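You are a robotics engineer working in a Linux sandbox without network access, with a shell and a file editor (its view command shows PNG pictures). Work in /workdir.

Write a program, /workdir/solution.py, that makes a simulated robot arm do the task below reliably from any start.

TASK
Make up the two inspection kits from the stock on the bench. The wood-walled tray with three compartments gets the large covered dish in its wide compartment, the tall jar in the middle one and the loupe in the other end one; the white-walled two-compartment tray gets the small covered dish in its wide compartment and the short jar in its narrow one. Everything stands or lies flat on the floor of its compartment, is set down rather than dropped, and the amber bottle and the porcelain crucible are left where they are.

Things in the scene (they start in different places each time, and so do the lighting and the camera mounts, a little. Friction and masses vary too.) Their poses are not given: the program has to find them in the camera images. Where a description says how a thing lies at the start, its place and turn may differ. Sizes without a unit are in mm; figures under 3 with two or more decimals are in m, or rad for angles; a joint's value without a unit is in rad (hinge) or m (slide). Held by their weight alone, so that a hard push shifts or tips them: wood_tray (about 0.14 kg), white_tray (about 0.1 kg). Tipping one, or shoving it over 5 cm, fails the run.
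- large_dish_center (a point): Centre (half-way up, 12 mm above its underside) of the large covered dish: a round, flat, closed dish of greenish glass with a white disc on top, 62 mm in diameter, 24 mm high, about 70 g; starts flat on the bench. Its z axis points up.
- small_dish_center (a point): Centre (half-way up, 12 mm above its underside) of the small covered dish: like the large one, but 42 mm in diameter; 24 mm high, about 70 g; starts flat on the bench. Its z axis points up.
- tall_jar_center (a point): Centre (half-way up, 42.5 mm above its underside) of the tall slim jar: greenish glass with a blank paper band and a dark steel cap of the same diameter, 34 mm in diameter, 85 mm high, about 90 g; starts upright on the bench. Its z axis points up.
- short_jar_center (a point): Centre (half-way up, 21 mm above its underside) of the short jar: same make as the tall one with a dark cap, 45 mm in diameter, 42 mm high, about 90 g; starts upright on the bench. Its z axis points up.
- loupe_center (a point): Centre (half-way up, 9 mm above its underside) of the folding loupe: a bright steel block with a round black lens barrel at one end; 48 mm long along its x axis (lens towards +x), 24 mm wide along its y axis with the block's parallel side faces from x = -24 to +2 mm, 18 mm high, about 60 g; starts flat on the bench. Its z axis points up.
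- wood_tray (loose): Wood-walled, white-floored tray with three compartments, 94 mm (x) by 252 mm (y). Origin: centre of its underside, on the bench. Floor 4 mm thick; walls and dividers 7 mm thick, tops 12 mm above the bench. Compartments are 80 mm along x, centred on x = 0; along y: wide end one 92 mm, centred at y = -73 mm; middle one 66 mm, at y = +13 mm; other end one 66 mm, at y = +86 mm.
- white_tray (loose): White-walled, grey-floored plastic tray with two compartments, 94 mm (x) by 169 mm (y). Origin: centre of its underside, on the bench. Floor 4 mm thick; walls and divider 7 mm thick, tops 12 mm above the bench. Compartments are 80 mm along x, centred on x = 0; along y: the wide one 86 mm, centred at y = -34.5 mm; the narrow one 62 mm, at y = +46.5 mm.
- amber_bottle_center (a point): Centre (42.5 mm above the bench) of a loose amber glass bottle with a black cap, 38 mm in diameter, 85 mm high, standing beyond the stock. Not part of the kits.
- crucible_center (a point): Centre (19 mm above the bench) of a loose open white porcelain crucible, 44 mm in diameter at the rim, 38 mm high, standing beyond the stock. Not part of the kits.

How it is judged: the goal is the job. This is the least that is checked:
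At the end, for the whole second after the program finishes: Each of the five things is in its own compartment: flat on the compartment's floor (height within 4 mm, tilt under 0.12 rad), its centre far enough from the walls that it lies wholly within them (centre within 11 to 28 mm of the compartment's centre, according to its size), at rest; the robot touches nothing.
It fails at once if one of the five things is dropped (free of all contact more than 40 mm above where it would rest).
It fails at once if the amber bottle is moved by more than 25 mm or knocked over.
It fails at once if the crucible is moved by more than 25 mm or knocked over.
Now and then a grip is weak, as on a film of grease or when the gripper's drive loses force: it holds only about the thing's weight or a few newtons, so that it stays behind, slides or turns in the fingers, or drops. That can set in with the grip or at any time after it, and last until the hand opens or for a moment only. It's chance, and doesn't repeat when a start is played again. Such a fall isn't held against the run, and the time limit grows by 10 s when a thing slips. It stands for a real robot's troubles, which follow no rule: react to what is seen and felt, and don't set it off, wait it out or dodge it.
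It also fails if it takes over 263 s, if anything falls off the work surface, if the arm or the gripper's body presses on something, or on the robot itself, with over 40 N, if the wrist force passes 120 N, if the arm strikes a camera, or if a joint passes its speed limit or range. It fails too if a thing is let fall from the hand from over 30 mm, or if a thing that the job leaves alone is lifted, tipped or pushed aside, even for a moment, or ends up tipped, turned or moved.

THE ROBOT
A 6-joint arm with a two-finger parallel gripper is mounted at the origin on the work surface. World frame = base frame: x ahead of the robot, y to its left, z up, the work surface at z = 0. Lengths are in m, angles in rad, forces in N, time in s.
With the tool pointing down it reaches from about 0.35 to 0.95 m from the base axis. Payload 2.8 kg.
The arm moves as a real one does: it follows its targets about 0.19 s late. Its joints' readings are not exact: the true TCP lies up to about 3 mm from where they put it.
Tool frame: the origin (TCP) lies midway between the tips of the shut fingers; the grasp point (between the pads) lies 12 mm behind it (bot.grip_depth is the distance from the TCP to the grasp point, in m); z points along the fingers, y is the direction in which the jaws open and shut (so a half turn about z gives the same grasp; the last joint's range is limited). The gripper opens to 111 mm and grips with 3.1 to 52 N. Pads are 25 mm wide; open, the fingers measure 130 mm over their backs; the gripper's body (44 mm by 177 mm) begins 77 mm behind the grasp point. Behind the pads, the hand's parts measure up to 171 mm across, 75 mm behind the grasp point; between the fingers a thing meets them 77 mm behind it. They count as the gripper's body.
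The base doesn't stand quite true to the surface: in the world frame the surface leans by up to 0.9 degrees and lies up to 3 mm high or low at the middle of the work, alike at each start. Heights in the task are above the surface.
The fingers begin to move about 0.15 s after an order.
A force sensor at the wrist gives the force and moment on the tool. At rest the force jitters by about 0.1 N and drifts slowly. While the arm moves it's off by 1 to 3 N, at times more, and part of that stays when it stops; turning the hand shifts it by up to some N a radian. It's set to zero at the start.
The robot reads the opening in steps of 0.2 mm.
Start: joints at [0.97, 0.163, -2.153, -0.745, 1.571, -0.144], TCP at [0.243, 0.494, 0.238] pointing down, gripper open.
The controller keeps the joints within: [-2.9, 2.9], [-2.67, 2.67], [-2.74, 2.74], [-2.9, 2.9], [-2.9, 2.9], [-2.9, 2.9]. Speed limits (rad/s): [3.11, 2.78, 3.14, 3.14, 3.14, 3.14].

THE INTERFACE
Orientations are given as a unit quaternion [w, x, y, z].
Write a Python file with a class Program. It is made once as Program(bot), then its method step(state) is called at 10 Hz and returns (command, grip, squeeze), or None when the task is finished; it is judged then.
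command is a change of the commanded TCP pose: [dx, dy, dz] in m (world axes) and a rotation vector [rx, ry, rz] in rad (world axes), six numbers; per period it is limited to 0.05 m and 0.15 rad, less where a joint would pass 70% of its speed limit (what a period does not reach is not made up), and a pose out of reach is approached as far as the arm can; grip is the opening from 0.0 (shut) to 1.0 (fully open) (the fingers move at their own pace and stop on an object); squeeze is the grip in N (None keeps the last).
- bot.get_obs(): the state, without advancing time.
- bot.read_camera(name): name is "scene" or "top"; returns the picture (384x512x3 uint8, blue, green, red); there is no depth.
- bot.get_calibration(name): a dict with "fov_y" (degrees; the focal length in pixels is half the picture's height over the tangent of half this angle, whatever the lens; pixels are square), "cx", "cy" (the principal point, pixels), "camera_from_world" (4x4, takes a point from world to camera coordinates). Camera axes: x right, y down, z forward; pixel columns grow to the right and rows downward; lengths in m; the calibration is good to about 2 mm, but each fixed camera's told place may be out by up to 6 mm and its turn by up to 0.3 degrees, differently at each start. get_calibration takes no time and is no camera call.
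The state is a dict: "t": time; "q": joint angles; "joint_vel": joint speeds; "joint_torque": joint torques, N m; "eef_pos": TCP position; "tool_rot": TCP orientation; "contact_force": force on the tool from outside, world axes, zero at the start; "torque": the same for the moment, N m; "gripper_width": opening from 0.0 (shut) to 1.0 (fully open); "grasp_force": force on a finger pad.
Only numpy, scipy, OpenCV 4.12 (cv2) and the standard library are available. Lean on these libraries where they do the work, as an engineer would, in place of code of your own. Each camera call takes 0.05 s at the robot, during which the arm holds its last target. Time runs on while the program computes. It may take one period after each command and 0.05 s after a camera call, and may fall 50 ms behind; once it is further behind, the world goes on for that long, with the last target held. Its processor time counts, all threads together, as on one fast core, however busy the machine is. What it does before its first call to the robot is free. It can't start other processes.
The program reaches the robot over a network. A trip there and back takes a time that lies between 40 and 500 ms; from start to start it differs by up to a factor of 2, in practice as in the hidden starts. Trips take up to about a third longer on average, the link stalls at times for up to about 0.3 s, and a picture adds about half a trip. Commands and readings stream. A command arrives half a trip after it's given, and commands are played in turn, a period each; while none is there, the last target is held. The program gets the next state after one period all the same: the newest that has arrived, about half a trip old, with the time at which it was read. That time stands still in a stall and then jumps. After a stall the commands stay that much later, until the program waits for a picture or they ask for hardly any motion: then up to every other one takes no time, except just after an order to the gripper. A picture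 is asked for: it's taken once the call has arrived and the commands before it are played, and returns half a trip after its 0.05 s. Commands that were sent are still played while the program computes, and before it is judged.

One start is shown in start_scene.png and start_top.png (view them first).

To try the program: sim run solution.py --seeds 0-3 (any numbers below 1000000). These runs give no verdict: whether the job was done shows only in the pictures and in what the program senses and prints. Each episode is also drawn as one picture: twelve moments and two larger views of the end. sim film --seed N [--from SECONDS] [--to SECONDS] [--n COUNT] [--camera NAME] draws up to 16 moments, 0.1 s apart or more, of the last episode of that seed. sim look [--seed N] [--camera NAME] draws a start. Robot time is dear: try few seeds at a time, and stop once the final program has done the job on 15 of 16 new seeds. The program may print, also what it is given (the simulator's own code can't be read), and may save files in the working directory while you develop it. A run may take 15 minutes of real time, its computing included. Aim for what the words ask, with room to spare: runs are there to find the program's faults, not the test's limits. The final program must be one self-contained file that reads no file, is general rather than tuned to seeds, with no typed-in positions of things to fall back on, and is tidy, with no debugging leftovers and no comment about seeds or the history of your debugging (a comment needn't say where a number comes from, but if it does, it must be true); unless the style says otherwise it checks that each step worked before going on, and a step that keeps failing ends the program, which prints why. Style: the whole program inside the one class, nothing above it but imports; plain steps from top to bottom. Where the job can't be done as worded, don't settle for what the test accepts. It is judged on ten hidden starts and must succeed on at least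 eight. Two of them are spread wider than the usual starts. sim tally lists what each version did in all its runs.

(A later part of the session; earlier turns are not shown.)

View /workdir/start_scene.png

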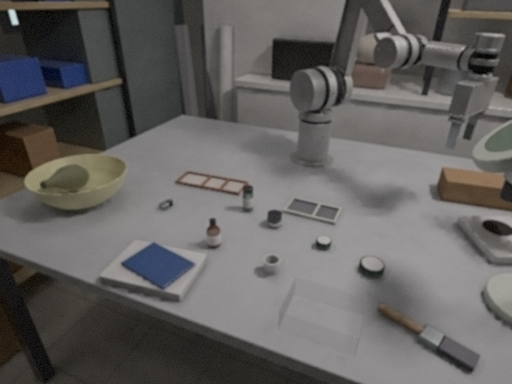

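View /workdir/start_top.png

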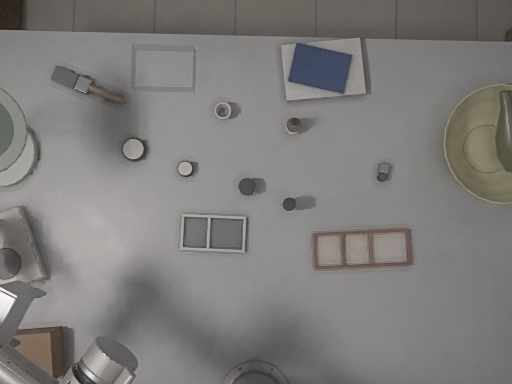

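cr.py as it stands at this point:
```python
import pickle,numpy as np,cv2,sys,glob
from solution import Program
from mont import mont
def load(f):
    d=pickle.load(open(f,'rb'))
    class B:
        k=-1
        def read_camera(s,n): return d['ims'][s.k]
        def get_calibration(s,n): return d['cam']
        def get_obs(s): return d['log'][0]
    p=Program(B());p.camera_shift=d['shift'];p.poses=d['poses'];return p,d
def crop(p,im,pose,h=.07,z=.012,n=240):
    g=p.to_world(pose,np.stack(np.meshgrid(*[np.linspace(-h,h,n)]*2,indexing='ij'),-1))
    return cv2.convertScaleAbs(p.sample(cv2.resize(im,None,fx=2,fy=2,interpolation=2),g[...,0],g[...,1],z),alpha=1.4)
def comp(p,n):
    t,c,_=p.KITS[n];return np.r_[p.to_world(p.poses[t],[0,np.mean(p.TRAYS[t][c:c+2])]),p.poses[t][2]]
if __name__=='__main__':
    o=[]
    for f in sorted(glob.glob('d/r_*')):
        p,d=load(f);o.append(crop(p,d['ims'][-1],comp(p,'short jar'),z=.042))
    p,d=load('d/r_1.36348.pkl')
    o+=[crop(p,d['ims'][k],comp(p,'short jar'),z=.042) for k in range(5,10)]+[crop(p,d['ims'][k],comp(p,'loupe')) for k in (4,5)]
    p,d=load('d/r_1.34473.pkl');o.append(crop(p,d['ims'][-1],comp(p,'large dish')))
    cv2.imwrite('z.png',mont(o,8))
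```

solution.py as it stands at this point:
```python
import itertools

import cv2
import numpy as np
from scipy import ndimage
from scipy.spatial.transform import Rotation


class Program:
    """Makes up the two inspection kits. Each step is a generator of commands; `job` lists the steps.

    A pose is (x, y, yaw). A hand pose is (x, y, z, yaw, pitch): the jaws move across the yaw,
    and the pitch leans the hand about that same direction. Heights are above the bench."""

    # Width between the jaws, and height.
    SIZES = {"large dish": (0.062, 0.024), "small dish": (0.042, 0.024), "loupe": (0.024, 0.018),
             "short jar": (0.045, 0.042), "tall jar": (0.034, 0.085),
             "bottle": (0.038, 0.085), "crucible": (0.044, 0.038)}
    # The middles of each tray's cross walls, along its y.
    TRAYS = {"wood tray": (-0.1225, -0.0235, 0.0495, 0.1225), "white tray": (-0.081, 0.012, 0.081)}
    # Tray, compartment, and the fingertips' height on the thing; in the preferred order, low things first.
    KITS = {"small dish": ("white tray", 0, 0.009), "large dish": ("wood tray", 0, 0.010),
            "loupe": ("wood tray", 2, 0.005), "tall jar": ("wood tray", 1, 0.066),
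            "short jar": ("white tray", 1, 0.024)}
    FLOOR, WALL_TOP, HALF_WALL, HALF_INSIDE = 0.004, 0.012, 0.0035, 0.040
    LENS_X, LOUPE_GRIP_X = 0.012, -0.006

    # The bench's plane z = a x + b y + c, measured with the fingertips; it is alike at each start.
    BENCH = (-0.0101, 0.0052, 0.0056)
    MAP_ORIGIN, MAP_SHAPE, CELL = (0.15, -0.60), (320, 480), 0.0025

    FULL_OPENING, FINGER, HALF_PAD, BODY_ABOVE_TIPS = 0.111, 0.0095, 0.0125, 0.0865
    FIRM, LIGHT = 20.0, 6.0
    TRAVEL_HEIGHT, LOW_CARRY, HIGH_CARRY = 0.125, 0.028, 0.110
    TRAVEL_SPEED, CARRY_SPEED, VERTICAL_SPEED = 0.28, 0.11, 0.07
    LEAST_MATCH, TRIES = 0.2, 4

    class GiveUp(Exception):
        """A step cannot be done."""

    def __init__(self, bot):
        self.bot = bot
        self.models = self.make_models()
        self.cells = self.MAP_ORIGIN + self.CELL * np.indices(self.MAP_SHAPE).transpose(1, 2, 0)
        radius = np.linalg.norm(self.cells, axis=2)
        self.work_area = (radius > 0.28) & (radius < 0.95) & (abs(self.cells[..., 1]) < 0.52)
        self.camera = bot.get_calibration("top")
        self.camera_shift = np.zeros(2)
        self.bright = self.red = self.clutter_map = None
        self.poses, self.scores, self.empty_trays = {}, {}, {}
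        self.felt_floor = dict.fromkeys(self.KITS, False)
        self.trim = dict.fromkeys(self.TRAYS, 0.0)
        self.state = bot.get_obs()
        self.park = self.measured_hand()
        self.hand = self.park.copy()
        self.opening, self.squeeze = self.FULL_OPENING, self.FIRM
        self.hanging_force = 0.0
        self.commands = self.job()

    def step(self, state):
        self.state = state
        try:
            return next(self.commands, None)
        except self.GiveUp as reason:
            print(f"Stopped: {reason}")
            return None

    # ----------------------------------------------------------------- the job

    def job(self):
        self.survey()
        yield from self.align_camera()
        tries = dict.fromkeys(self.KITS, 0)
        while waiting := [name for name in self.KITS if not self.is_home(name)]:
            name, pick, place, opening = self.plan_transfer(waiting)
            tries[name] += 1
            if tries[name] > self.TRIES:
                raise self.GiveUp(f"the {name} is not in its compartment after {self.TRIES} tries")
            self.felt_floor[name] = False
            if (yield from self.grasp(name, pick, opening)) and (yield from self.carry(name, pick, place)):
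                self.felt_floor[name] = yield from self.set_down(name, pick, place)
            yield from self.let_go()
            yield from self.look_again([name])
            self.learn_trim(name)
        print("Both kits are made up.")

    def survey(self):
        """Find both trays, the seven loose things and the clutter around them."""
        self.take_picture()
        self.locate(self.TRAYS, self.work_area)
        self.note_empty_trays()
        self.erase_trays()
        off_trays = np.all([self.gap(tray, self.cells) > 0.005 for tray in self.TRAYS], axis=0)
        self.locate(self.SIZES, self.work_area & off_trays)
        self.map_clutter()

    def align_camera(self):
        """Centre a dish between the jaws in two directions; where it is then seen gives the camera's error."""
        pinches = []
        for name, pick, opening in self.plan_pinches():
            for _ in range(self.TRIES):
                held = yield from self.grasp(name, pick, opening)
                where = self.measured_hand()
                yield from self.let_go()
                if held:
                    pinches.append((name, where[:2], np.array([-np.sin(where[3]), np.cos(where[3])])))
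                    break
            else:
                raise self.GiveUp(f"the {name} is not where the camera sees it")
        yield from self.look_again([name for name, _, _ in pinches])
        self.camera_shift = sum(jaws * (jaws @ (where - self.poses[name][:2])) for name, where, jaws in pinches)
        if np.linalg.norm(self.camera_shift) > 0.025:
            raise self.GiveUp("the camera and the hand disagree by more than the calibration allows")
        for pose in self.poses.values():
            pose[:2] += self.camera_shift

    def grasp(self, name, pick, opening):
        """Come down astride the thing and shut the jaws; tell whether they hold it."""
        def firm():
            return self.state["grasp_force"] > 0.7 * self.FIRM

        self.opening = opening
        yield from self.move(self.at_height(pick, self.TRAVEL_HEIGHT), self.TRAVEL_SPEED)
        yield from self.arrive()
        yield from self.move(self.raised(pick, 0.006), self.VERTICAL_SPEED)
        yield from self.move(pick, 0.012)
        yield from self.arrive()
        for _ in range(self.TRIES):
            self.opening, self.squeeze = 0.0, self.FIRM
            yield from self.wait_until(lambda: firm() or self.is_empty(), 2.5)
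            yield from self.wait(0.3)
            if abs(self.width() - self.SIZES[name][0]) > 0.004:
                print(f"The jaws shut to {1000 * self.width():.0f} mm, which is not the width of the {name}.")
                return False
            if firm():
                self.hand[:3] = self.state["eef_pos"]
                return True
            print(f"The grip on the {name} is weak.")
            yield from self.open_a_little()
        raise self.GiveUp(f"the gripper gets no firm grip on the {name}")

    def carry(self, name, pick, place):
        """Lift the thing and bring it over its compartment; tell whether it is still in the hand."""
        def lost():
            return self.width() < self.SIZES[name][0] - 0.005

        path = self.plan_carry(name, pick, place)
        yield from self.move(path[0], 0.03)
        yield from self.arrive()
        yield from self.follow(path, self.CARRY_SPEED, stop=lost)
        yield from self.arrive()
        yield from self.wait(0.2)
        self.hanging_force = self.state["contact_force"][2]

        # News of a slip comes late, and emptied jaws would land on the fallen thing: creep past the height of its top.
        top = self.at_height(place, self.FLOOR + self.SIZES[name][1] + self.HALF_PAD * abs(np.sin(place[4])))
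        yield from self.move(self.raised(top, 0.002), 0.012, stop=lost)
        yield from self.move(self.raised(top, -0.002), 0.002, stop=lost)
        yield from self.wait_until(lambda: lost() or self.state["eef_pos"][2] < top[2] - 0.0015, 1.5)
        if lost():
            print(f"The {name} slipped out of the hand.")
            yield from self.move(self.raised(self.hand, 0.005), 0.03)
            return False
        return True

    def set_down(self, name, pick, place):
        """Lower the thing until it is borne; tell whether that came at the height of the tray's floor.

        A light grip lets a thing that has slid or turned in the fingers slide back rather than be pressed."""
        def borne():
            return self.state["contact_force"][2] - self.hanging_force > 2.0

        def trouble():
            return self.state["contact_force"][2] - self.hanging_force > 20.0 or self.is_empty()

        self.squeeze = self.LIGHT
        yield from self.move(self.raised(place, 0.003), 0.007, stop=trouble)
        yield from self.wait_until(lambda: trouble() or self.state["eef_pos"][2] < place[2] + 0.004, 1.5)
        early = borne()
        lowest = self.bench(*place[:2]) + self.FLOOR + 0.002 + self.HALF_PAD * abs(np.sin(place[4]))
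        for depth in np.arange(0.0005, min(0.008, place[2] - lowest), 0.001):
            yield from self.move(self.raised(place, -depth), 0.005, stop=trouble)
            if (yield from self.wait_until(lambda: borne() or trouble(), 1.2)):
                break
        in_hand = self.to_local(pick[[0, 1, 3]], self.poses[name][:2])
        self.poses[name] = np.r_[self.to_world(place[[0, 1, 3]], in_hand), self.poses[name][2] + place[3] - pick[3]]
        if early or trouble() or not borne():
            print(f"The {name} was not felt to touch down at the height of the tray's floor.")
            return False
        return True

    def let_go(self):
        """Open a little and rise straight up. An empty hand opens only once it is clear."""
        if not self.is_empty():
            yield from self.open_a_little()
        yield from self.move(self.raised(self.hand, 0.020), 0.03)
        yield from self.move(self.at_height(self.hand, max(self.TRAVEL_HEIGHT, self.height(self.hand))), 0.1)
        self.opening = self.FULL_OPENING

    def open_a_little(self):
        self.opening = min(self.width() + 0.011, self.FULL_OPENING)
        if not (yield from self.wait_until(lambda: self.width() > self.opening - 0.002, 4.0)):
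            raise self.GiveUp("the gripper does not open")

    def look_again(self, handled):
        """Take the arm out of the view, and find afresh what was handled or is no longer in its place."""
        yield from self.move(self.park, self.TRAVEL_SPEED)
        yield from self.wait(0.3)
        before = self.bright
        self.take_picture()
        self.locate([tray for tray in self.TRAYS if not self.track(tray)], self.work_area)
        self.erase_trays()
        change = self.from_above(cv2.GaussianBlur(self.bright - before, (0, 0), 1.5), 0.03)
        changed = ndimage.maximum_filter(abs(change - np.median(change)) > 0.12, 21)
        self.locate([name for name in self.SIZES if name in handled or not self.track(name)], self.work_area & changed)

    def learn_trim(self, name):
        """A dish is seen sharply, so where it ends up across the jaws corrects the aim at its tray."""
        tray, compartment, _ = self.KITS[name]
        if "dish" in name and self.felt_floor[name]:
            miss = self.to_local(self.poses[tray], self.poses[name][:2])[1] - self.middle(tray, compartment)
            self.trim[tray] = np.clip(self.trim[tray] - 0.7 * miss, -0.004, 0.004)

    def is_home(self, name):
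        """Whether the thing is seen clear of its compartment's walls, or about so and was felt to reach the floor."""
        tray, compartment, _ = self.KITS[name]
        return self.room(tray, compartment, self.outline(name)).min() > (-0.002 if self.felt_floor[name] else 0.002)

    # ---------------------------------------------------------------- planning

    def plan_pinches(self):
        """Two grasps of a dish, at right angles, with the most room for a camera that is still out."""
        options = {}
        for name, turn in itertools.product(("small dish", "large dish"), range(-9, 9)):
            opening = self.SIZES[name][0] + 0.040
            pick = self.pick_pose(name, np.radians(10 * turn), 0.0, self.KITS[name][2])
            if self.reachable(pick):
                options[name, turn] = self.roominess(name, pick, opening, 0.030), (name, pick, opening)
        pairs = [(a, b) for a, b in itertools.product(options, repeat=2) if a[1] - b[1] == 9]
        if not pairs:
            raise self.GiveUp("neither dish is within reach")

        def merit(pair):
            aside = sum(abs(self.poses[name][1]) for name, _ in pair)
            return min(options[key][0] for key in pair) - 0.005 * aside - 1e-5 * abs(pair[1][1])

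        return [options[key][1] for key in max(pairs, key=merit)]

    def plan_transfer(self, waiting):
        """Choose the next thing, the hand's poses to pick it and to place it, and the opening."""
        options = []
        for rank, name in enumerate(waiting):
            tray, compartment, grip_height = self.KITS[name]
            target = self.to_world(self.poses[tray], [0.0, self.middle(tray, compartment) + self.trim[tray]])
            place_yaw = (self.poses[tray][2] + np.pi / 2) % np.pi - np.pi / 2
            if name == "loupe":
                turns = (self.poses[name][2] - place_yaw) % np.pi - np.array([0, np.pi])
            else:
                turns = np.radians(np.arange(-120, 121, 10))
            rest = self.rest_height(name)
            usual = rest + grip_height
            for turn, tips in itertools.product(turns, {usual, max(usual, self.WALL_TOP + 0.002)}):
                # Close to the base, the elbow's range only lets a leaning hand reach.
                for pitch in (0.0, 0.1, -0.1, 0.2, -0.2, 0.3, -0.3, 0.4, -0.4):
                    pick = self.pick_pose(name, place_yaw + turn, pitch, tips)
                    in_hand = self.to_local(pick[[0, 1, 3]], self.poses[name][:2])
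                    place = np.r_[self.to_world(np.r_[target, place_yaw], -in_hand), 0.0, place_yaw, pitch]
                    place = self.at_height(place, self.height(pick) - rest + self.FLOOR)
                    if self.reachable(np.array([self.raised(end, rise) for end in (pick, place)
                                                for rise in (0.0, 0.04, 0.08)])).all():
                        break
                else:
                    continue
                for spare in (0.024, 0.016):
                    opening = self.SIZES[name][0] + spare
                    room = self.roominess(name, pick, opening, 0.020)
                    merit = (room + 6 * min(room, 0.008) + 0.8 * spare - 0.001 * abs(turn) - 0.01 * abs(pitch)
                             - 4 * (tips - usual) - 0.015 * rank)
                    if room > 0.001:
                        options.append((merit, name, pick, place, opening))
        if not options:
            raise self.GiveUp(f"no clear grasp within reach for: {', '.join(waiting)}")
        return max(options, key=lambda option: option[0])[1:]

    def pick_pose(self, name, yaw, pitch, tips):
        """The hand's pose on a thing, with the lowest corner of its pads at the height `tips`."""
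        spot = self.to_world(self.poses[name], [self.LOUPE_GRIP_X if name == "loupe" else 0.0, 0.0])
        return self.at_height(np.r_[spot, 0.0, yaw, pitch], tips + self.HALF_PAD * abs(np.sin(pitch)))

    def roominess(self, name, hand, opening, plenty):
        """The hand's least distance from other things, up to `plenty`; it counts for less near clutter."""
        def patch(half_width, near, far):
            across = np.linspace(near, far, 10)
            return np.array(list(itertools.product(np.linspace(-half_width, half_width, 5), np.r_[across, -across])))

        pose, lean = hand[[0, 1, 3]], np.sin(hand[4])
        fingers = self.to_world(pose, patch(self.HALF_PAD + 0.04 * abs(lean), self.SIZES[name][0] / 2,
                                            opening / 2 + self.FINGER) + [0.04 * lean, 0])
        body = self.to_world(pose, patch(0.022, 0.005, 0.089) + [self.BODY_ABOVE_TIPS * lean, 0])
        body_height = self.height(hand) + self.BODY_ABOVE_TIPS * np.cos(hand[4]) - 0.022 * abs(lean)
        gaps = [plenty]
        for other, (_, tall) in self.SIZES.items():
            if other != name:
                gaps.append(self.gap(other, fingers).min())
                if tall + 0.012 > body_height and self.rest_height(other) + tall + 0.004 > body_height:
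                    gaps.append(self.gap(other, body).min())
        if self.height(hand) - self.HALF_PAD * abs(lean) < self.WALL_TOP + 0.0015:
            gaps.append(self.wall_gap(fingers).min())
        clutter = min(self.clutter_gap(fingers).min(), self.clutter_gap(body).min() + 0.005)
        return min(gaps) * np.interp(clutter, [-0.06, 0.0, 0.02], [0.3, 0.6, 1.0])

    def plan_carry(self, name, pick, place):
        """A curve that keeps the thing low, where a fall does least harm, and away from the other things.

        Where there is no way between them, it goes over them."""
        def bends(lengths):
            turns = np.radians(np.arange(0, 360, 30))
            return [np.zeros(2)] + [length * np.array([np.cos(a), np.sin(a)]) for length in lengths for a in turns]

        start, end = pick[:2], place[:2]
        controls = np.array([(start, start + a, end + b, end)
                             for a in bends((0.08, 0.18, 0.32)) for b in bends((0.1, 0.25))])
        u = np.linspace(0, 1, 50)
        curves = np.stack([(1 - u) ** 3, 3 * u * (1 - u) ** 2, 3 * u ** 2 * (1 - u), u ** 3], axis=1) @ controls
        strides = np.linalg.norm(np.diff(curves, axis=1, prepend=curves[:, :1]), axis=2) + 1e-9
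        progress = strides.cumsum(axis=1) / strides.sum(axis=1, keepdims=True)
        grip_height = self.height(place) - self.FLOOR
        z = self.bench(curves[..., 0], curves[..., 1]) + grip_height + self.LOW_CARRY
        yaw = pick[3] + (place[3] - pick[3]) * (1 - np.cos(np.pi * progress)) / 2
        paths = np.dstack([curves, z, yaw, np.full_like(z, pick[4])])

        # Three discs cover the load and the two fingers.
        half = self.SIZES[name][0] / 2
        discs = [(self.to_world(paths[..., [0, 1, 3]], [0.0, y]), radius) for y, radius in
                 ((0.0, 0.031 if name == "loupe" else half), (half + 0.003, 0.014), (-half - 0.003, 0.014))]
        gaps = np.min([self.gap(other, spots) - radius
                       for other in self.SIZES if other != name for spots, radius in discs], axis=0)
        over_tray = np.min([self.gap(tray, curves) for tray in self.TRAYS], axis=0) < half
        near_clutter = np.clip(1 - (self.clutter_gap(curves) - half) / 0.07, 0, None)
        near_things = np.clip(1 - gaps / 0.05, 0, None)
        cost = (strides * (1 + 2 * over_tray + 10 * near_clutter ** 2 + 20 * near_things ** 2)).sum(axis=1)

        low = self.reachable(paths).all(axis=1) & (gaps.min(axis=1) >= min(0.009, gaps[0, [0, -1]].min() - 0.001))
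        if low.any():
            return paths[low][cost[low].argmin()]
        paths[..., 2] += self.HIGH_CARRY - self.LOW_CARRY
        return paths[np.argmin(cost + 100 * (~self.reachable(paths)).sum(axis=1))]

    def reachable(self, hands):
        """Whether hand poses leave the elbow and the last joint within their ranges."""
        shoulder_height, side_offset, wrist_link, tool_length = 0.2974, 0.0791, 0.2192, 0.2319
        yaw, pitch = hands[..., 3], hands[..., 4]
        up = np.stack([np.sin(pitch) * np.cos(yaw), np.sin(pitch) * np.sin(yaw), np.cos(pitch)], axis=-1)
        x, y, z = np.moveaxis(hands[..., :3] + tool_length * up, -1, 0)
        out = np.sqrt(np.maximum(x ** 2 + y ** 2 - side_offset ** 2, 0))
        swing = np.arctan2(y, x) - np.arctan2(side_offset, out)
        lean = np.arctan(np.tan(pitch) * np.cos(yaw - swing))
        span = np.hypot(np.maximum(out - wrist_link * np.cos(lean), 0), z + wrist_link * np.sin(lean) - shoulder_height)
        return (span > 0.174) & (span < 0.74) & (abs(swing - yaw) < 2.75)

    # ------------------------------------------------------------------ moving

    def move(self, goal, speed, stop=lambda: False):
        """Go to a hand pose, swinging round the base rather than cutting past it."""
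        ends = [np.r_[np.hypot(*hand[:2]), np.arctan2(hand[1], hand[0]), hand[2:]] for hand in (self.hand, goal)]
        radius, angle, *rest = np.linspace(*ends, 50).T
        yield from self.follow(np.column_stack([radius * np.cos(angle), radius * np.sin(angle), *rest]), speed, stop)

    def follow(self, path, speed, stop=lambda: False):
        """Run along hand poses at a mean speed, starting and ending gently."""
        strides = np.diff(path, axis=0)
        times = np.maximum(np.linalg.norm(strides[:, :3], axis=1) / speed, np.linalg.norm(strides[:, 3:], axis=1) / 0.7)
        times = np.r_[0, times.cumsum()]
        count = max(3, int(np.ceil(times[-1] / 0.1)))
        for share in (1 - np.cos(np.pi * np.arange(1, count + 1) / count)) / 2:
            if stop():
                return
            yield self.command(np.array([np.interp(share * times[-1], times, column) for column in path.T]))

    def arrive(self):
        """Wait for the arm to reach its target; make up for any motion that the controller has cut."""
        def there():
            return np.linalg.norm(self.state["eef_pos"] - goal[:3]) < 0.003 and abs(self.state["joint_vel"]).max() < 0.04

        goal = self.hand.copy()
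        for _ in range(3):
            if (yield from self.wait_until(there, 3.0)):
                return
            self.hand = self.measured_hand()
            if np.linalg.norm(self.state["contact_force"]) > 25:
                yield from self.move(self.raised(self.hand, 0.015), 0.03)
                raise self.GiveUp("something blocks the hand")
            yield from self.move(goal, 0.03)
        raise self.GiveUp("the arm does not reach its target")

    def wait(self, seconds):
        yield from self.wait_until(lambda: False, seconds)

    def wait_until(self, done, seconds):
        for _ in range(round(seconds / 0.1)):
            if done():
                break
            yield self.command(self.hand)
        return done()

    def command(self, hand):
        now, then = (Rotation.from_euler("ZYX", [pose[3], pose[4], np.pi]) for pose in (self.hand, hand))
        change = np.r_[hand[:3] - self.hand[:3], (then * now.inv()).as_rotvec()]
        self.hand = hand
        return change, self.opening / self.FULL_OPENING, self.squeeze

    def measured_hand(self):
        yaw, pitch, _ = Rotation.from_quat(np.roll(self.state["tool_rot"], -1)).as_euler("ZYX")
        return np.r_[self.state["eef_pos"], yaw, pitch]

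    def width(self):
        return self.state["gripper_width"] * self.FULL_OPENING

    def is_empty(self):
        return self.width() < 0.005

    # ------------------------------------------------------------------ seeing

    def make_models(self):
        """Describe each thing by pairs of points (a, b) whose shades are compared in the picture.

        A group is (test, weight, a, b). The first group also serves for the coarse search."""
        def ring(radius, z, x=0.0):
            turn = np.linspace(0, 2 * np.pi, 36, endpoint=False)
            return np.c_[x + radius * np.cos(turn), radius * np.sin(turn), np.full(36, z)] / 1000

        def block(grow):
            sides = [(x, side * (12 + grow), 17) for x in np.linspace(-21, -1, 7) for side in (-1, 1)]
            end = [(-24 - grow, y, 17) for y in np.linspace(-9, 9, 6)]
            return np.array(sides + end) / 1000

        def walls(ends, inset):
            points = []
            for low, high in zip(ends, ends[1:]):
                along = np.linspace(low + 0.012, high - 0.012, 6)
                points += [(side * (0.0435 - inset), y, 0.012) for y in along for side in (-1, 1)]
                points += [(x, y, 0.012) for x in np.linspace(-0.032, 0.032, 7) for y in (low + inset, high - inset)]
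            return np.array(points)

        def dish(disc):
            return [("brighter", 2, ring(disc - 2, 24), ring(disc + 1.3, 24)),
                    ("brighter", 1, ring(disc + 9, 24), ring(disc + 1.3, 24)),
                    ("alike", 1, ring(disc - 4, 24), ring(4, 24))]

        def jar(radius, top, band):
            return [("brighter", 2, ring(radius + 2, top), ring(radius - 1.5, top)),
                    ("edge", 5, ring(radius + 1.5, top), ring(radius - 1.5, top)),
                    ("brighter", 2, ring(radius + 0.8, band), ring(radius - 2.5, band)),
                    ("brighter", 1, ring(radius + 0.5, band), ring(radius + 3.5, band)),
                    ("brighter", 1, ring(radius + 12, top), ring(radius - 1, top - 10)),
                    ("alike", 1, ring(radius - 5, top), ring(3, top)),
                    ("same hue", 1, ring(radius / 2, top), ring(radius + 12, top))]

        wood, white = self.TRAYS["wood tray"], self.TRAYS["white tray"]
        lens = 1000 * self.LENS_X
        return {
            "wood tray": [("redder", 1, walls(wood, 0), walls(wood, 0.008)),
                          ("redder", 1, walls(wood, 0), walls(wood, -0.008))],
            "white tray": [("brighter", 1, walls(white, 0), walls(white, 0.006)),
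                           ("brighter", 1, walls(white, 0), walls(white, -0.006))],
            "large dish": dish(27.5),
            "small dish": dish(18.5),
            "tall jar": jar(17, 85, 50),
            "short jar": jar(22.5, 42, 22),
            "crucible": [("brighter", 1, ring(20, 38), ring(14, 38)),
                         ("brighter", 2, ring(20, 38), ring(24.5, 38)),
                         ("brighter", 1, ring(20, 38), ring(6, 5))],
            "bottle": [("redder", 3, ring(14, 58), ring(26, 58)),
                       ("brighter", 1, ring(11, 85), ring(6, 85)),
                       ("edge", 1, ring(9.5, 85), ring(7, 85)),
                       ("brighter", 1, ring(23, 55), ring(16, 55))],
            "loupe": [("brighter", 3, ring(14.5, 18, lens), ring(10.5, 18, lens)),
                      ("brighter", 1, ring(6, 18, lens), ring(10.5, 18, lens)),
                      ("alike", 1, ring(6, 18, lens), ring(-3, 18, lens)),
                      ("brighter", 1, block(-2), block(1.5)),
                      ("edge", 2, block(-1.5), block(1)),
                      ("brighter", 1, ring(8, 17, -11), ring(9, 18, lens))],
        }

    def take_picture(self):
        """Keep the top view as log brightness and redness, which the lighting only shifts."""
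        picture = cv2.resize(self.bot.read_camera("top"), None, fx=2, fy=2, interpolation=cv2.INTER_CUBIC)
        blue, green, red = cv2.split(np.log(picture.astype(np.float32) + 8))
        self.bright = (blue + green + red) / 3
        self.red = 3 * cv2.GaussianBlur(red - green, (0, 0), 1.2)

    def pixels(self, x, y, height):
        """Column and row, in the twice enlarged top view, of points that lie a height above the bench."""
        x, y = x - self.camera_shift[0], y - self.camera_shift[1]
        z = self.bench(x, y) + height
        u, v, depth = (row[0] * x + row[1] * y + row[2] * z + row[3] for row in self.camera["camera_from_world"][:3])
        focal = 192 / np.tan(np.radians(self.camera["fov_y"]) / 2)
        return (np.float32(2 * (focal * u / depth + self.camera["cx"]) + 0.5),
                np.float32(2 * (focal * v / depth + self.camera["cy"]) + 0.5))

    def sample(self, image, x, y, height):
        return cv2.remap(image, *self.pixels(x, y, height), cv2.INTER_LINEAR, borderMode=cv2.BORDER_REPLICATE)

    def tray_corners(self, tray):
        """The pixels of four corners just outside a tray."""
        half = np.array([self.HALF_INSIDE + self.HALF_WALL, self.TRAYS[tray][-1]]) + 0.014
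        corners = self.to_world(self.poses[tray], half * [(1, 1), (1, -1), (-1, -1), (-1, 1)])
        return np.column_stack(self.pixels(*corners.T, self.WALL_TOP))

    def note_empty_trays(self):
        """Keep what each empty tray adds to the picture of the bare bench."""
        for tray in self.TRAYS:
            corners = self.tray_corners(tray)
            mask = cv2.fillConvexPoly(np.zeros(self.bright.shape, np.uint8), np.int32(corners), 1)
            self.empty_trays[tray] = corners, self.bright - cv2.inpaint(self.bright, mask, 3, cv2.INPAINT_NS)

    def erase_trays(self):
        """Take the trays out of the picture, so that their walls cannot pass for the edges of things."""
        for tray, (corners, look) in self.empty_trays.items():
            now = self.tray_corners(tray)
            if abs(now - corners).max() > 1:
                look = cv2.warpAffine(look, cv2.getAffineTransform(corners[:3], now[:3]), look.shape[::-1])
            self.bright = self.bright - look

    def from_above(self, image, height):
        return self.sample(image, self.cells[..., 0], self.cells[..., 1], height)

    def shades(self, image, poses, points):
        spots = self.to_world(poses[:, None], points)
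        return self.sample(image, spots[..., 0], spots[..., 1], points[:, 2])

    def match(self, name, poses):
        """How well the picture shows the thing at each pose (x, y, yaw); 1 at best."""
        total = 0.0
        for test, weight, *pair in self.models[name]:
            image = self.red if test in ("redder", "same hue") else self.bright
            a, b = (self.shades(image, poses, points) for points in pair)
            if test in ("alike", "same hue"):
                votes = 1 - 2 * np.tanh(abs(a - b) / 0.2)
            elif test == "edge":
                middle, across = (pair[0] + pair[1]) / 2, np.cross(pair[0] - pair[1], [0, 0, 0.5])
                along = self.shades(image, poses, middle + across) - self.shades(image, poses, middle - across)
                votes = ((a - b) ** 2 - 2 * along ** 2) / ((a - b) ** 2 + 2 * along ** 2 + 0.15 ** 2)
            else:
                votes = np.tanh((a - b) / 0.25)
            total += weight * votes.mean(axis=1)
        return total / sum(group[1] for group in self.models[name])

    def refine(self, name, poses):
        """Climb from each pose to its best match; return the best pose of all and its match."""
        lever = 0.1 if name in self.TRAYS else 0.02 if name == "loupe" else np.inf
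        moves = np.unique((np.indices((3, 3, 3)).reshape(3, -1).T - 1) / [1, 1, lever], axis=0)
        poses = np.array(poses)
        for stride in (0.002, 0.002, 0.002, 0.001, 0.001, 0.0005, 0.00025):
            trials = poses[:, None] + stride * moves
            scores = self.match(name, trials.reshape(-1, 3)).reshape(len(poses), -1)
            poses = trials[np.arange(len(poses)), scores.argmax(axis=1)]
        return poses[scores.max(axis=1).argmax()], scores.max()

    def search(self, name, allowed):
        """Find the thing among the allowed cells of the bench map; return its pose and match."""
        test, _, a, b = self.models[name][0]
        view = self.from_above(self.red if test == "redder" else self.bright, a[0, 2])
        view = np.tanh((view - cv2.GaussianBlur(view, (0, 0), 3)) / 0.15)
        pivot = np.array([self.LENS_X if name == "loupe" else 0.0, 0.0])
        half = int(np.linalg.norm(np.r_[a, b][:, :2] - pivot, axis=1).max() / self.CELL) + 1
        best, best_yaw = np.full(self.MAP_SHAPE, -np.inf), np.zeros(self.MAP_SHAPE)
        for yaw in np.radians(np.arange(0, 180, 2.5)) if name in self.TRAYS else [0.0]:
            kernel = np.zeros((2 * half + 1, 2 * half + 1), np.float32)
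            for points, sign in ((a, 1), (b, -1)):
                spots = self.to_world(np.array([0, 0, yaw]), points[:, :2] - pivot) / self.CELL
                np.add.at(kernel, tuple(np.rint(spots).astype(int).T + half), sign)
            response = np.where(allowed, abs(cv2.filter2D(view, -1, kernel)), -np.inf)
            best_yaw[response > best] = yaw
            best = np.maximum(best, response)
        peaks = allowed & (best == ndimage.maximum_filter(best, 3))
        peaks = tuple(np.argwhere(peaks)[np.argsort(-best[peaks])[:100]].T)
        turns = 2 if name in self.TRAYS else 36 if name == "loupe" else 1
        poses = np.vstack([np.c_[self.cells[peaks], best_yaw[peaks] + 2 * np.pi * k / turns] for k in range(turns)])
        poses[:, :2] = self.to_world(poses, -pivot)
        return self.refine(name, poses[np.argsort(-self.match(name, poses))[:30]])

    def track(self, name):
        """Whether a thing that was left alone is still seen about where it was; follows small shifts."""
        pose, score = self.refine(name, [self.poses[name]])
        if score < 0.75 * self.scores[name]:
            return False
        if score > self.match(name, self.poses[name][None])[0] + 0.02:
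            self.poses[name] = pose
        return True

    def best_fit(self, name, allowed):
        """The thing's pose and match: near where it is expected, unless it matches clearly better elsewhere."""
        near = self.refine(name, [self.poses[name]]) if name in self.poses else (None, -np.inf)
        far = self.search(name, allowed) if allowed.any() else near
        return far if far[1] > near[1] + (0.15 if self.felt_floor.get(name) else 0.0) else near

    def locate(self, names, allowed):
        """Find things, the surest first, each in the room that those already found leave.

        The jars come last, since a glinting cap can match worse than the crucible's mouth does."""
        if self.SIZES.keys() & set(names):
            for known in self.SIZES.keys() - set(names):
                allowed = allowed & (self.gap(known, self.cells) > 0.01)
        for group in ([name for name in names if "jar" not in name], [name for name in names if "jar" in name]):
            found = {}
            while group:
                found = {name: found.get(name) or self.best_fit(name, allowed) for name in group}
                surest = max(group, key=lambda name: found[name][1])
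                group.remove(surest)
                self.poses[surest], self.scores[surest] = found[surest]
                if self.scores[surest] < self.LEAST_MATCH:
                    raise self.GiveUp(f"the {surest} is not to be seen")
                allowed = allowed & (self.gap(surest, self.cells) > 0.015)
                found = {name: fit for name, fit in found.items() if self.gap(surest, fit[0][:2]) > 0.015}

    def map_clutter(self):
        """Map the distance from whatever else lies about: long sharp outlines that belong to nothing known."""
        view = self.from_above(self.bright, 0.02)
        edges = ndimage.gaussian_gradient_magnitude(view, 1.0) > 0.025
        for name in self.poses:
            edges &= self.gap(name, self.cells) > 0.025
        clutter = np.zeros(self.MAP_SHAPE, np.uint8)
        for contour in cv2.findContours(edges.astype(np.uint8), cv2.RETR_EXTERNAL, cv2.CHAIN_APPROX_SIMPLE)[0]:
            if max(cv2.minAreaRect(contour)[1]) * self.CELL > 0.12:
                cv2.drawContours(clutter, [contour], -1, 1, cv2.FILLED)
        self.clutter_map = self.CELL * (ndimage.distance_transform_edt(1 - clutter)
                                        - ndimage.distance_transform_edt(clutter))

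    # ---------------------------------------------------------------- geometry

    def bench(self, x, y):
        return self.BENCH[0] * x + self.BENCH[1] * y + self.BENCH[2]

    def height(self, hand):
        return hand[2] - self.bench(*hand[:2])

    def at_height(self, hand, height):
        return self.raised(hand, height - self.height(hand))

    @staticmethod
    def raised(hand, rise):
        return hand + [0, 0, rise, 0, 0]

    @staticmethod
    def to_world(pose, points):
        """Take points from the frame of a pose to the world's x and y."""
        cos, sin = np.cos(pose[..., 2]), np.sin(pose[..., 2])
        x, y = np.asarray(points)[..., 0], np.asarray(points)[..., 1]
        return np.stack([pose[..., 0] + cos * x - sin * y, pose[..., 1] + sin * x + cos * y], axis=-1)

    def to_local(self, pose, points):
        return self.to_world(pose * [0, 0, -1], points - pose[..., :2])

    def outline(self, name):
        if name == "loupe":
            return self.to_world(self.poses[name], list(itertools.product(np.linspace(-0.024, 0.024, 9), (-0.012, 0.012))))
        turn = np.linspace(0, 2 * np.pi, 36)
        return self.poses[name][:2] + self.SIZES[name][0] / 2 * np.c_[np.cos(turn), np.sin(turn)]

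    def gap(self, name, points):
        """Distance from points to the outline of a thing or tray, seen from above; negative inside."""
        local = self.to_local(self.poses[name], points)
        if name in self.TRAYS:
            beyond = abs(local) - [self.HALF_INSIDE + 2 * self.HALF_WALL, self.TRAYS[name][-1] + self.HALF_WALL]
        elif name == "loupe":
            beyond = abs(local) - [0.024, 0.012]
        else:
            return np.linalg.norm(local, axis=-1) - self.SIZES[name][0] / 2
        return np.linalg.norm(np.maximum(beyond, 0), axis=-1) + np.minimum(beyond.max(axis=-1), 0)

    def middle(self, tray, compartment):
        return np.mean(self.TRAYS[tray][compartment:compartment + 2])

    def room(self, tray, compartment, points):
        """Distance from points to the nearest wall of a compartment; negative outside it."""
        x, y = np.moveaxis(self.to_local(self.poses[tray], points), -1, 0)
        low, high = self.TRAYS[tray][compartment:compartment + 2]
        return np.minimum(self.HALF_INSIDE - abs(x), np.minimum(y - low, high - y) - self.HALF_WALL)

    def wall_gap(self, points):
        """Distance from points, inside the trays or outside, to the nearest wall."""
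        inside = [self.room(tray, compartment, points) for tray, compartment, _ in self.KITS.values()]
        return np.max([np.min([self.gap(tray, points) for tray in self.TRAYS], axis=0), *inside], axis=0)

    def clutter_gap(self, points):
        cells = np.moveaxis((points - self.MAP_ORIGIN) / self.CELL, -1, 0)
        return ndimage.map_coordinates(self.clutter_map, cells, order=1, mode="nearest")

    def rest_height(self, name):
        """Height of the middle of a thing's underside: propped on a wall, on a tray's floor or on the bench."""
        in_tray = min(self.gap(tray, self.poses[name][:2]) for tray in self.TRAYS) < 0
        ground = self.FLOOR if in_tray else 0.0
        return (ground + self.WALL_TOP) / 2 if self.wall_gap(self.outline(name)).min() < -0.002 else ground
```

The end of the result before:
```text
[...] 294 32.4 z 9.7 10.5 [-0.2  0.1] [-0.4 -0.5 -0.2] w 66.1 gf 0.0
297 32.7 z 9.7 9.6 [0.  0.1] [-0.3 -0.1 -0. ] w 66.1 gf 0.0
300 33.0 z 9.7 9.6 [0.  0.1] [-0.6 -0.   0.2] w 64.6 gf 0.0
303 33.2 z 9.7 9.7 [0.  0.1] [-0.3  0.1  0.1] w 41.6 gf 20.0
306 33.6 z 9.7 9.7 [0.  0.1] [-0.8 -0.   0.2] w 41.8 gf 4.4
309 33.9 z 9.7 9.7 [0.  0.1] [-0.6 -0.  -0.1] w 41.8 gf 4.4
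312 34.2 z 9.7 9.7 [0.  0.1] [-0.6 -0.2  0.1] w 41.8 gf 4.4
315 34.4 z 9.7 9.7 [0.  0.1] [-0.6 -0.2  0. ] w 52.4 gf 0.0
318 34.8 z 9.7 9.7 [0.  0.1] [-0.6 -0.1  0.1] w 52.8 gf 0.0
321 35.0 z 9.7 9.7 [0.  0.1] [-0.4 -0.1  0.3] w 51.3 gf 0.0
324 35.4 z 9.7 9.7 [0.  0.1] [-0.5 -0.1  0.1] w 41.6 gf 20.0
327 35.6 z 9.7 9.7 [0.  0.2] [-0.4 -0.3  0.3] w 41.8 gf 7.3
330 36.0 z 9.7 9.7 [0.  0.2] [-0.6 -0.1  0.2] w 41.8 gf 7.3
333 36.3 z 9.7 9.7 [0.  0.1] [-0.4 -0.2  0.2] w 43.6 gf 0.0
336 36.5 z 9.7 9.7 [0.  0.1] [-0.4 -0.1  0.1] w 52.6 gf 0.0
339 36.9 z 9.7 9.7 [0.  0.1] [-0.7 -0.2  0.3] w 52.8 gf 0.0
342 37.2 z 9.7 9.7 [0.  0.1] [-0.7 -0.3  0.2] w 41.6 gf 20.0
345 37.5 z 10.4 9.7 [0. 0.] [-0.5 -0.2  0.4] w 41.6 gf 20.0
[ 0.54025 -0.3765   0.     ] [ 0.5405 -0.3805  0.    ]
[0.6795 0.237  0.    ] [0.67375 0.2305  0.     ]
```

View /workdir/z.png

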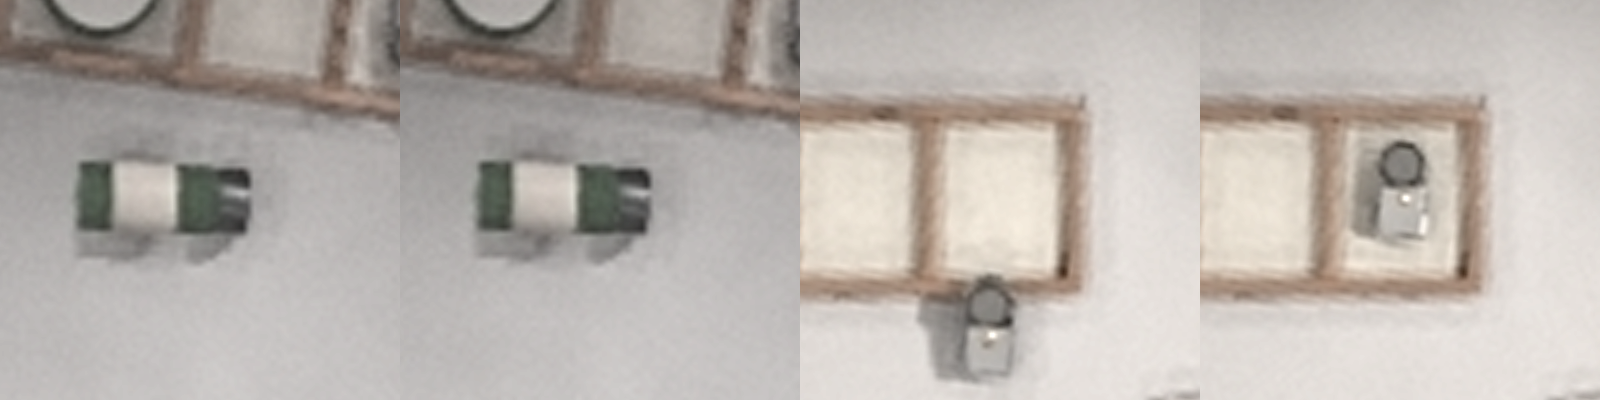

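```bash
cd /workdir; python3 - <<'E'
s=open('solution.py').read()
def rep(a,b):
    global s
    assert s.count(a)==1,a
    s=s.replace(a,b)
def between(a,b,new):
    global s
    i=s.index(a);s=s[:i]+new+s[s.index(b,i):]
rep("LEAST_MATCH, TRIES = 0.2, 4","LEAST_MATCH, FALLEN_MATCH, TRIES = 0.2, 0.6, 5")
rep("TRAVEL_HEIGHT, LOW_CARRY, HIGH_CARRY = 0.125, 0.028, 0.110","TRAVEL_HEIGHT, TURNING_HEIGHT, LOW_CARRY, HIGH_CARRY = 0.125, 0.150, 0.028, 0.110")
between('''        while waiting :=''','''        print("Both''','''        while waiting := [name for name in self.KITS if not self.is_home(name)]:
            name, *plan = self.plan_standing_up() if self.jar_has_fallen else self.plan_transfer(waiting)
            tries[name] += 1
            if tries[name] > self.TRIES:
                raise self.GiveUp(f"the {name} is not in its compartment after {self.TRIES} tries")
            if self.jar_has_fallen:
                yield from self.stand_up(name, *plan)
            else:
                yield from self.transfer(name, *plan)
            yield from self.look_again([name])
            self.learn_trim(name)
''')
rep('''    def grasp(self''','''    def transfer(self, name, pick, place, opening):
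        """Take a thing to its compartment, or as far as the grip on it lasts."""
        self.felt_floor[name] = False
        if (yield from self.grasp(name, pick, opening)) and (yield from self.carry(name, pick, place)):
            self.felt_floor[name] = yield from self.set_down(name, place)
            in_hand = self.to_local(pick[[0, 1, 3]], self.poses[name][:2])
            self.poses[name] = np.r_[self.to_world(place[[0, 1, 3]], in_hand), self.poses[name][2] + place[3] - pick[3]]
        yield from self.let_go()

    def stand_up(self, name, pick, place, opening):
        """Grasp the fallen jar with the hand leaning one way, and stand it on the bench leaning the other way."""
        self.felt_floor[name] = False
        yield from self.move(self.upright_over(pick), self.TRAVEL_SPEED)
        if (yield from self.grasp(name, pick, opening)):
            yield from self.move(self.at_height(pick, self.TURNING_HEIGHT), self.VERTICAL_SPEED)
            yield from self.move(self.at_height(place, self.TURNING_HEIGHT), self.CARRY_SPEED)
            yield from self.arrive()
            yield from self.move(self.raised(place, 0.015), self.VERTICAL_SPEED, stop=self.is_empty)
            yield from self.note_hanging_force()
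            if not self.is_empty():
                yield from self.set_down(name, place)
                self.poses[name] = np.r_[place[:2], 0.0]
        yield from self.let_go()
        yield from self.move(self.upright_over(self.hand), self.TRAVEL_SPEED)

    def grasp(self''')
rep('''        yield from self.arrive()
        yield from self.wait(0.2)
        self.hanging_force = self.state["contact_force"][2]
''','''        yield from self.note_hanging_force()
''')
rep("self.follow(path, self.CARRY_SPEED, stop=lost)",'self.follow(path, self.CARRY_SPEED * (0.65 if name == "tall jar" else 1.0), stop=lost)')
rep('''    def set_down(self, name, pick, place):
        """Lower the thing until it is borne; tell whether that came at the height of the tray's floor.''','''    def note_hanging_force(self):
        yield from self.arrive()
        yield from self.wait(0.2)
        self.hanging_force = self.state["contact_force"][2]

    def set_down(self, name, place):
        """Lower the thing until it is borne; tell whether that came at the expected height.''')
between('''                break
        in_hand = self.to_local(pick''','''            return False
        return True

    def let_go''','''                break
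        if early or trouble() or not borne():
            print(f"The {name} was not felt to touch down at the expected height.")
''')
rep('''        self.locate([name for name in self.SIZES if name in handled or not self.track(name)], self.work_area & changed)
''','''        missing = [name for name in self.SIZES if name in handled or not self.track(name)]
        if "tall jar" in missing:
            pose, score = self.search("fallen jar", changed | (self.gap("tall jar", self.cells) < 0))
            self.jar_has_fallen = score > self.FALLEN_MATCH
            if self.jar_has_fallen:
                print("The tall jar has fallen over.")
                self.poses["tall jar"] = pose
                missing.remove("tall jar")
        self.locate(missing, changed)
''')
rep("changed = ndimage.maximum_filter(","changed = self.work_area & ndimage.maximum_filter(")
between("    def is_home","    # ------",'''    def is_home(self, name):
        """Whether the thing is seen upright about the middle of its compartment, and not on a wall."""
        tray, compartment, _ = self.KITS[name]
        miss = self.to_local(self.poses[tray], self.poses[name][:2]) - [0.0, self.middle(tray, compartment)]
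        on_floor = self.felt_floor[name] or self.room(tray, compartment, self.outline(name)).min() > 0.002
        return np.linalg.norm(miss) < 0.009 and on_floor and not (name == "tall jar" and self.jar_has_fallen)

''')
rep("        self.hanging_force = 0.0\n","        self.hanging_force = 0.0\n        self.jar_has_fallen = False\n")
rep("    def pick_pose(",'''    def plan_standing_up(self):
        """Choose a leaning grasp on the fallen tall jar, and a free spot where a quarter turn stands it up."""
        name = "tall jar"
        pose, (width, length) = self.poses[name], self.SIZES[name]
        opening = width + 0.024
        # Either half of the jar may be propped on a tray's wall.
        halves = [self.to_world(pose, np.linspace([0, 0], [end * length / 2, 0], 20)) for end in (-1, 1)]
        foot, cap = (self.WALL_TOP if self.wall_gap(half).min() < 0 else self.ground(half[-1]) for half in halves)
        axis_height, slope = (foot + cap + width) / 2, (cap - foot) / length

        picks = []
        for lean, half_turns in itertools.product(np.radians([45, 35, 25, 15]), (-2, -1, 0, 1)):
            side = -1 if half_turns % 2 else 1
            usual = axis_height - 0.012
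            for tips in {usual, max(usual, self.WALL_TOP + 0.002)}:
                pick = self.pick_pose(name, pose[2] % (2 * np.pi) + np.pi * half_turns, side * lean, tips)
                room = self.roominess(name, pick, opening, 0.008)
                if room > 0.002:
                    picks.append((room - 0.4 * (tips - usual) + 0.002 * lean - 0.0002 * abs(pick[3]), side, pick))

        spots = self.cells[::16, ::16].reshape(-1, 2)
        gaps = [self.gap(other, spots) for other in self.poses if other != name] + [self.clutter_gap(spots)]
        spots = spots[(np.min(gaps, axis=0) > 0.07) & (abs(np.linalg.norm(spots, axis=1) - 0.56) < 0.12)]
        spots = spots[np.argsort(np.linalg.norm(spots - pose[:2], axis=1))[:40]]
        for _, side, pick in sorted(picks, key=lambda option: -option[0]):
            lifted = self.at_height(pick, self.TURNING_HEIGHT)
            if not self.can_go(self.upright_over(pick), self.at_height(pick, self.TRAVEL_HEIGHT), pick, lifted):
                continue
            for spot, turn in itertools.product(spots, sorted(np.radians(np.arange(-180, 181, 30)), key=abs)):
                place = np.r_[spot, 0.0, pick[3] + turn, pick[4] - side * (np.pi / 2 - slope)]
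                place = self.at_height(place, length / 2)
                if (self.can_go(lifted, self.at_height(place, self.TURNING_HEIGHT), place,
                                self.at_height(place, self.TRAVEL_HEIGHT), self.upright_over(place))
                        and self.roominess(name, place, opening, 0.025) >= 0.025):
                    return name, pick, place, opening
        raise self.GiveUp("the tall jar lies where the hand cannot stand it up")

    def pick_pose(''')
between("        def patch(","    def plan_carry",'''        def slab(half_width, across, behind_tips):
            return list(itertools.product(np.linspace(-half_width, half_width, 3), np.r_[across, -across], behind_tips))

        fingers = slab(self.HALF_PAD, np.linspace(self.SIZES[name][0] / 2, opening / 2 + self.FINGER, 5),
                       np.linspace(0, 0.075, 6))
        body = slab(0.022, np.linspace(0.009, 0.089, 5), (0.0865, 0.125, 0.165))
        wrist = slab(0.045, np.array([0.015, 0.045]), (0.19, 0.24, 0.29))
        turn = Rotation.from_euler("ZY", hand[3:])
        x, y, z = (hand[:3] + turn.apply(fingers + body + wrist)).T
        spots, heights = np.c_[x, y], z - self.bench(x, y)
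        gaps = [self.wall_gap(spots[heights < self.WALL_TOP + 0.0012])]
        for other, (_, tall) in self.SIZES.items():
            if other != name:
                gaps.append(self.gap(other, spots[heights < tall + 0.005]))
        clutter = self.clutter_gap(spots[heights < 0.12]).min()
        return np.concatenate(gaps).min(initial=plenty) * np.interp(clutter, [-0.06, 0.0, 0.02], [0.3, 0.6, 1.0])

''')
between("    def reachable","    def follow",'''    def reachable(self, hands):
        """Whether hand poses keep the joints within their ranges, and the forearm clear of the base and the bench."""
        shoulder_height, side_offset, wrist_link, tool_length = 0.2974, 0.0791, 0.2192, 0.2319
        yaw, pitch = hands[..., 3], hands[..., 4]
        up = np.stack([np.sin(pitch) * np.cos(yaw), np.sin(pitch) * np.sin(yaw), np.cos(pitch)], axis=-1)
        x, y, z = np.moveaxis(hands[..., :3] + tool_length * up, -1, 0)
        out = np.sqrt(np.maximum(x ** 2 + y ** 2 - side_offset ** 2, 0))
        twist = yaw - np.arctan2(y, x) + np.arctan2(side_offset, out)
        lean = np.arctan(np.tan(pitch) * np.cos(twist))
        last_joint = np.arctan2(np.sin(twist) * np.cos(pitch), np.cos(twist))
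        forearm_out, forearm_z = out - wrist_link * np.cos(lean), z + wrist_link * np.sin(lean)
        span = np.hypot(forearm_out, forearm_z - shoulder_height)
        return ((span > 0.174) & (span < 0.74) & (forearm_out > 0.155) & (forearm_z > 0.15)
                & (abs(twist) < np.pi) & (abs(last_joint) < 2.75) & (abs(np.sin(pitch) * np.sin(twist)) < 0.8))

    def can_go(self, *hands):
        return all(self.reachable(self.arc(start, goal)).all() for start, goal in zip(hands, hands[1:]))

    @staticmethod
    def arc(start, goal):
        """Hand poses from one to another, swinging round the base rather than cutting past it."""
        ends = [np.r_[np.hypot(*hand[:2]), np.arctan2(hand[1], hand[0]), hand[2:]] for hand in (start, goal)]
        radius, angle, *rest = np.linspace(*ends, 50).T
        return np.column_stack([radius * np.cos(angle), radius * np.sin(angle), *rest])

    # ------------------------------------------------------------------ moving

    def move(self, goal, speed, stop=lambda: False):
        yield from self.follow(self.arc(self.hand, goal), speed, stop)

''')
rep("FULL_OPENING, FINGER, HALF_PAD, BODY_ABOVE_TIPS = 0.111, 0.0095, 0.0125, 0.0865","FULL_OPENING, FINGER, HALF_PAD = 0.111, 0.0095, 0.0125")
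rep('''    @staticmethod
    def raised(''','''    def upright_over(self, hand):
        return self.at_height(hand * [1, 1, 1, 1, 0], self.TURNING_HEIGHT)

    @staticmethod
    def raised(''')
s=s[:s.index("    def rest_height")]+'''    def ground(self, point):
        return self.FLOOR if min(self.gap(tray, point) for tray in self.TRAYS) < 0 else 0.0

    def rest_height(self, name):
        """Height of the middle of a thing's underside: propped on a wall, on a tray's floor or on the bench."""
        ground = self.ground(self.poses[name][:2])
        return (ground + self.WALL_TOP) / 2 if self.wall_gap(self.outline(name)).min() < -0.002 else ground
'''
rep("        def walls(",'''        def grid(xs, ys):
            return np.array([(x, y, 22) for x in xs for y in ys]) / 1000

        def walls(''')
rep('''            "short jar": jar(''','''            "fallen jar": [("brighter", 2, grid((-18, -21, 2, -1), across), grid((-33, -30, 11, 14), across)),
                           ("brighter", 2, grid(glass, (-21, 21)), grid(glass, (-13.5, 13.5))),
                           ("brighter", 1, grid((-46.5, 46.5), across), grid((-39, 39), across)),
                           ("redder", 2, grid(np.linspace(-20, 1, 6), across), grid(glass, across))],
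            "short jar": jar(''')
rep("        lens = 1000 * self.LENS_X\n","        lens = 1000 * self.LENS_X\n        across, glass = np.linspace(-12, 12, 5), (-38, -34, -30, 12, 17, 22)\n")
rep('''0.02 if name == "loupe" else np.inf''','''0.02 if name in ("loupe", "fallen jar") else np.inf''')
rep('''        for yaw in np.radians(np.arange(0, 180, 2.5)) if name in self.TRAYS else [0.0]:''','''        yaws = np.arange(0, 180, 2.5) if name in self.TRAYS else np.arange(0, 360, 10) if name == "fallen jar" else [0]
        for yaw in np.radians(yaws):''')
open('solution.py','w').write(s)
E
python3 tp.py | grep -E "^0\.|^1\.|DIFF|tall|pinch|no clear|True"
cat > tf.py <<'E'
from cr import *
import time
for f in sorted(glob.glob('d/r_*')):
    p,d=load(f);p.bot.k=0;p.take_picture();p.note_empty_trays();o=[]
    for k in (0,-3,-1):
        p.bot.k=k;p.take_picture();p.erase_trays();a=p.search('fallen jar',p.work_area);o.append(round(float(a[1]),2))
    print(f,o,a[0].round(3))
p,d=load('d/r_1.39218.pkl');p.take_picture();p.map_clutter();rng=np.random.default_rng(0);ok=0;T=[]
for i in range(150):
    q=np.array([rng.uniform(.42,.7),rng.uniform(-.3,.3),rng.uniform(0,6.28)])
    if min(p.gap(n,p.to_world(q,np.array([[-.03,0],[0,0],[.03,0]]))).min() for n in p.SIZES if n!='tall jar')<.02: continue
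    p.poses['tall jar']=q;t=time.time()
    try: p.plan_standing_up();ok+=1
    except p.GiveUp: print('no',q.round(2))
    T.append(time.time()-t)
print(ok,len(T),max(T))
E
python3 tf.py
```

```text
0.5869882315397262
30 ['pinch 14']
47 ['loupe room 20 place 6 high True pitch 0.0 left 3']
80 ['DIFF short jar']
82 ['tall jar room 20 place 20 high False pitch 0.0 left 3']
84 ['loupe room 19 place 6 high True pitch 0.0 left 3']
105 ['DIFF tall jar']
135 ['loupe room 20 place 6 high True pitch 0.0 left 3']
d/r_1.34408.pkl [0.58, 0.58, 0.78] [0.508 0.158 4.276]
d/r_1.34473.pkl [0.61, 0.58, 0.73] [ 0.46  -0.231  1.459]
d/r_1.35886.pkl [0.64, 0.62, 0.67] [ 0.404 -0.184  4.712]
d/r_1.36178.pkl [0.58, 0.58, 0.77] [ 0.398 -0.172  1.832]
d/r_1.36348.pkl [0.51, 0.52, 0.72] [0.363 0.293 4.6  ]
d/r_1.36488.pkl [0.52, 0.52, 0.66] [0.408 0.306 4.363]
d/r_1.36575.pkl [0.59, 0.6, 0.72] [ 0.413 -0.111  4.775]
d/r_1.36784.pkl [0.51, 0.6, 0.71] [0.391 0.184 4.987]
d/r_1.36794.pkl [0.61, 0.58, 0.77] [0.414 0.234 4.426]
d/r_1.38219.pkl [0.63, 0.63, 0.66] [ 0.45  -0.245  1.671]
d/r_1.39218.pkl [0.63, 0.96, 0.96] [0.522 0.091 1.546]
no [0.65 0.04 1.81]
no [ 0.44 -0.07  2.7 ]
no [ 0.44 -0.01  2.69]
no [0.46 0.05 4.37]
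114 118 0.07496976852416992
```

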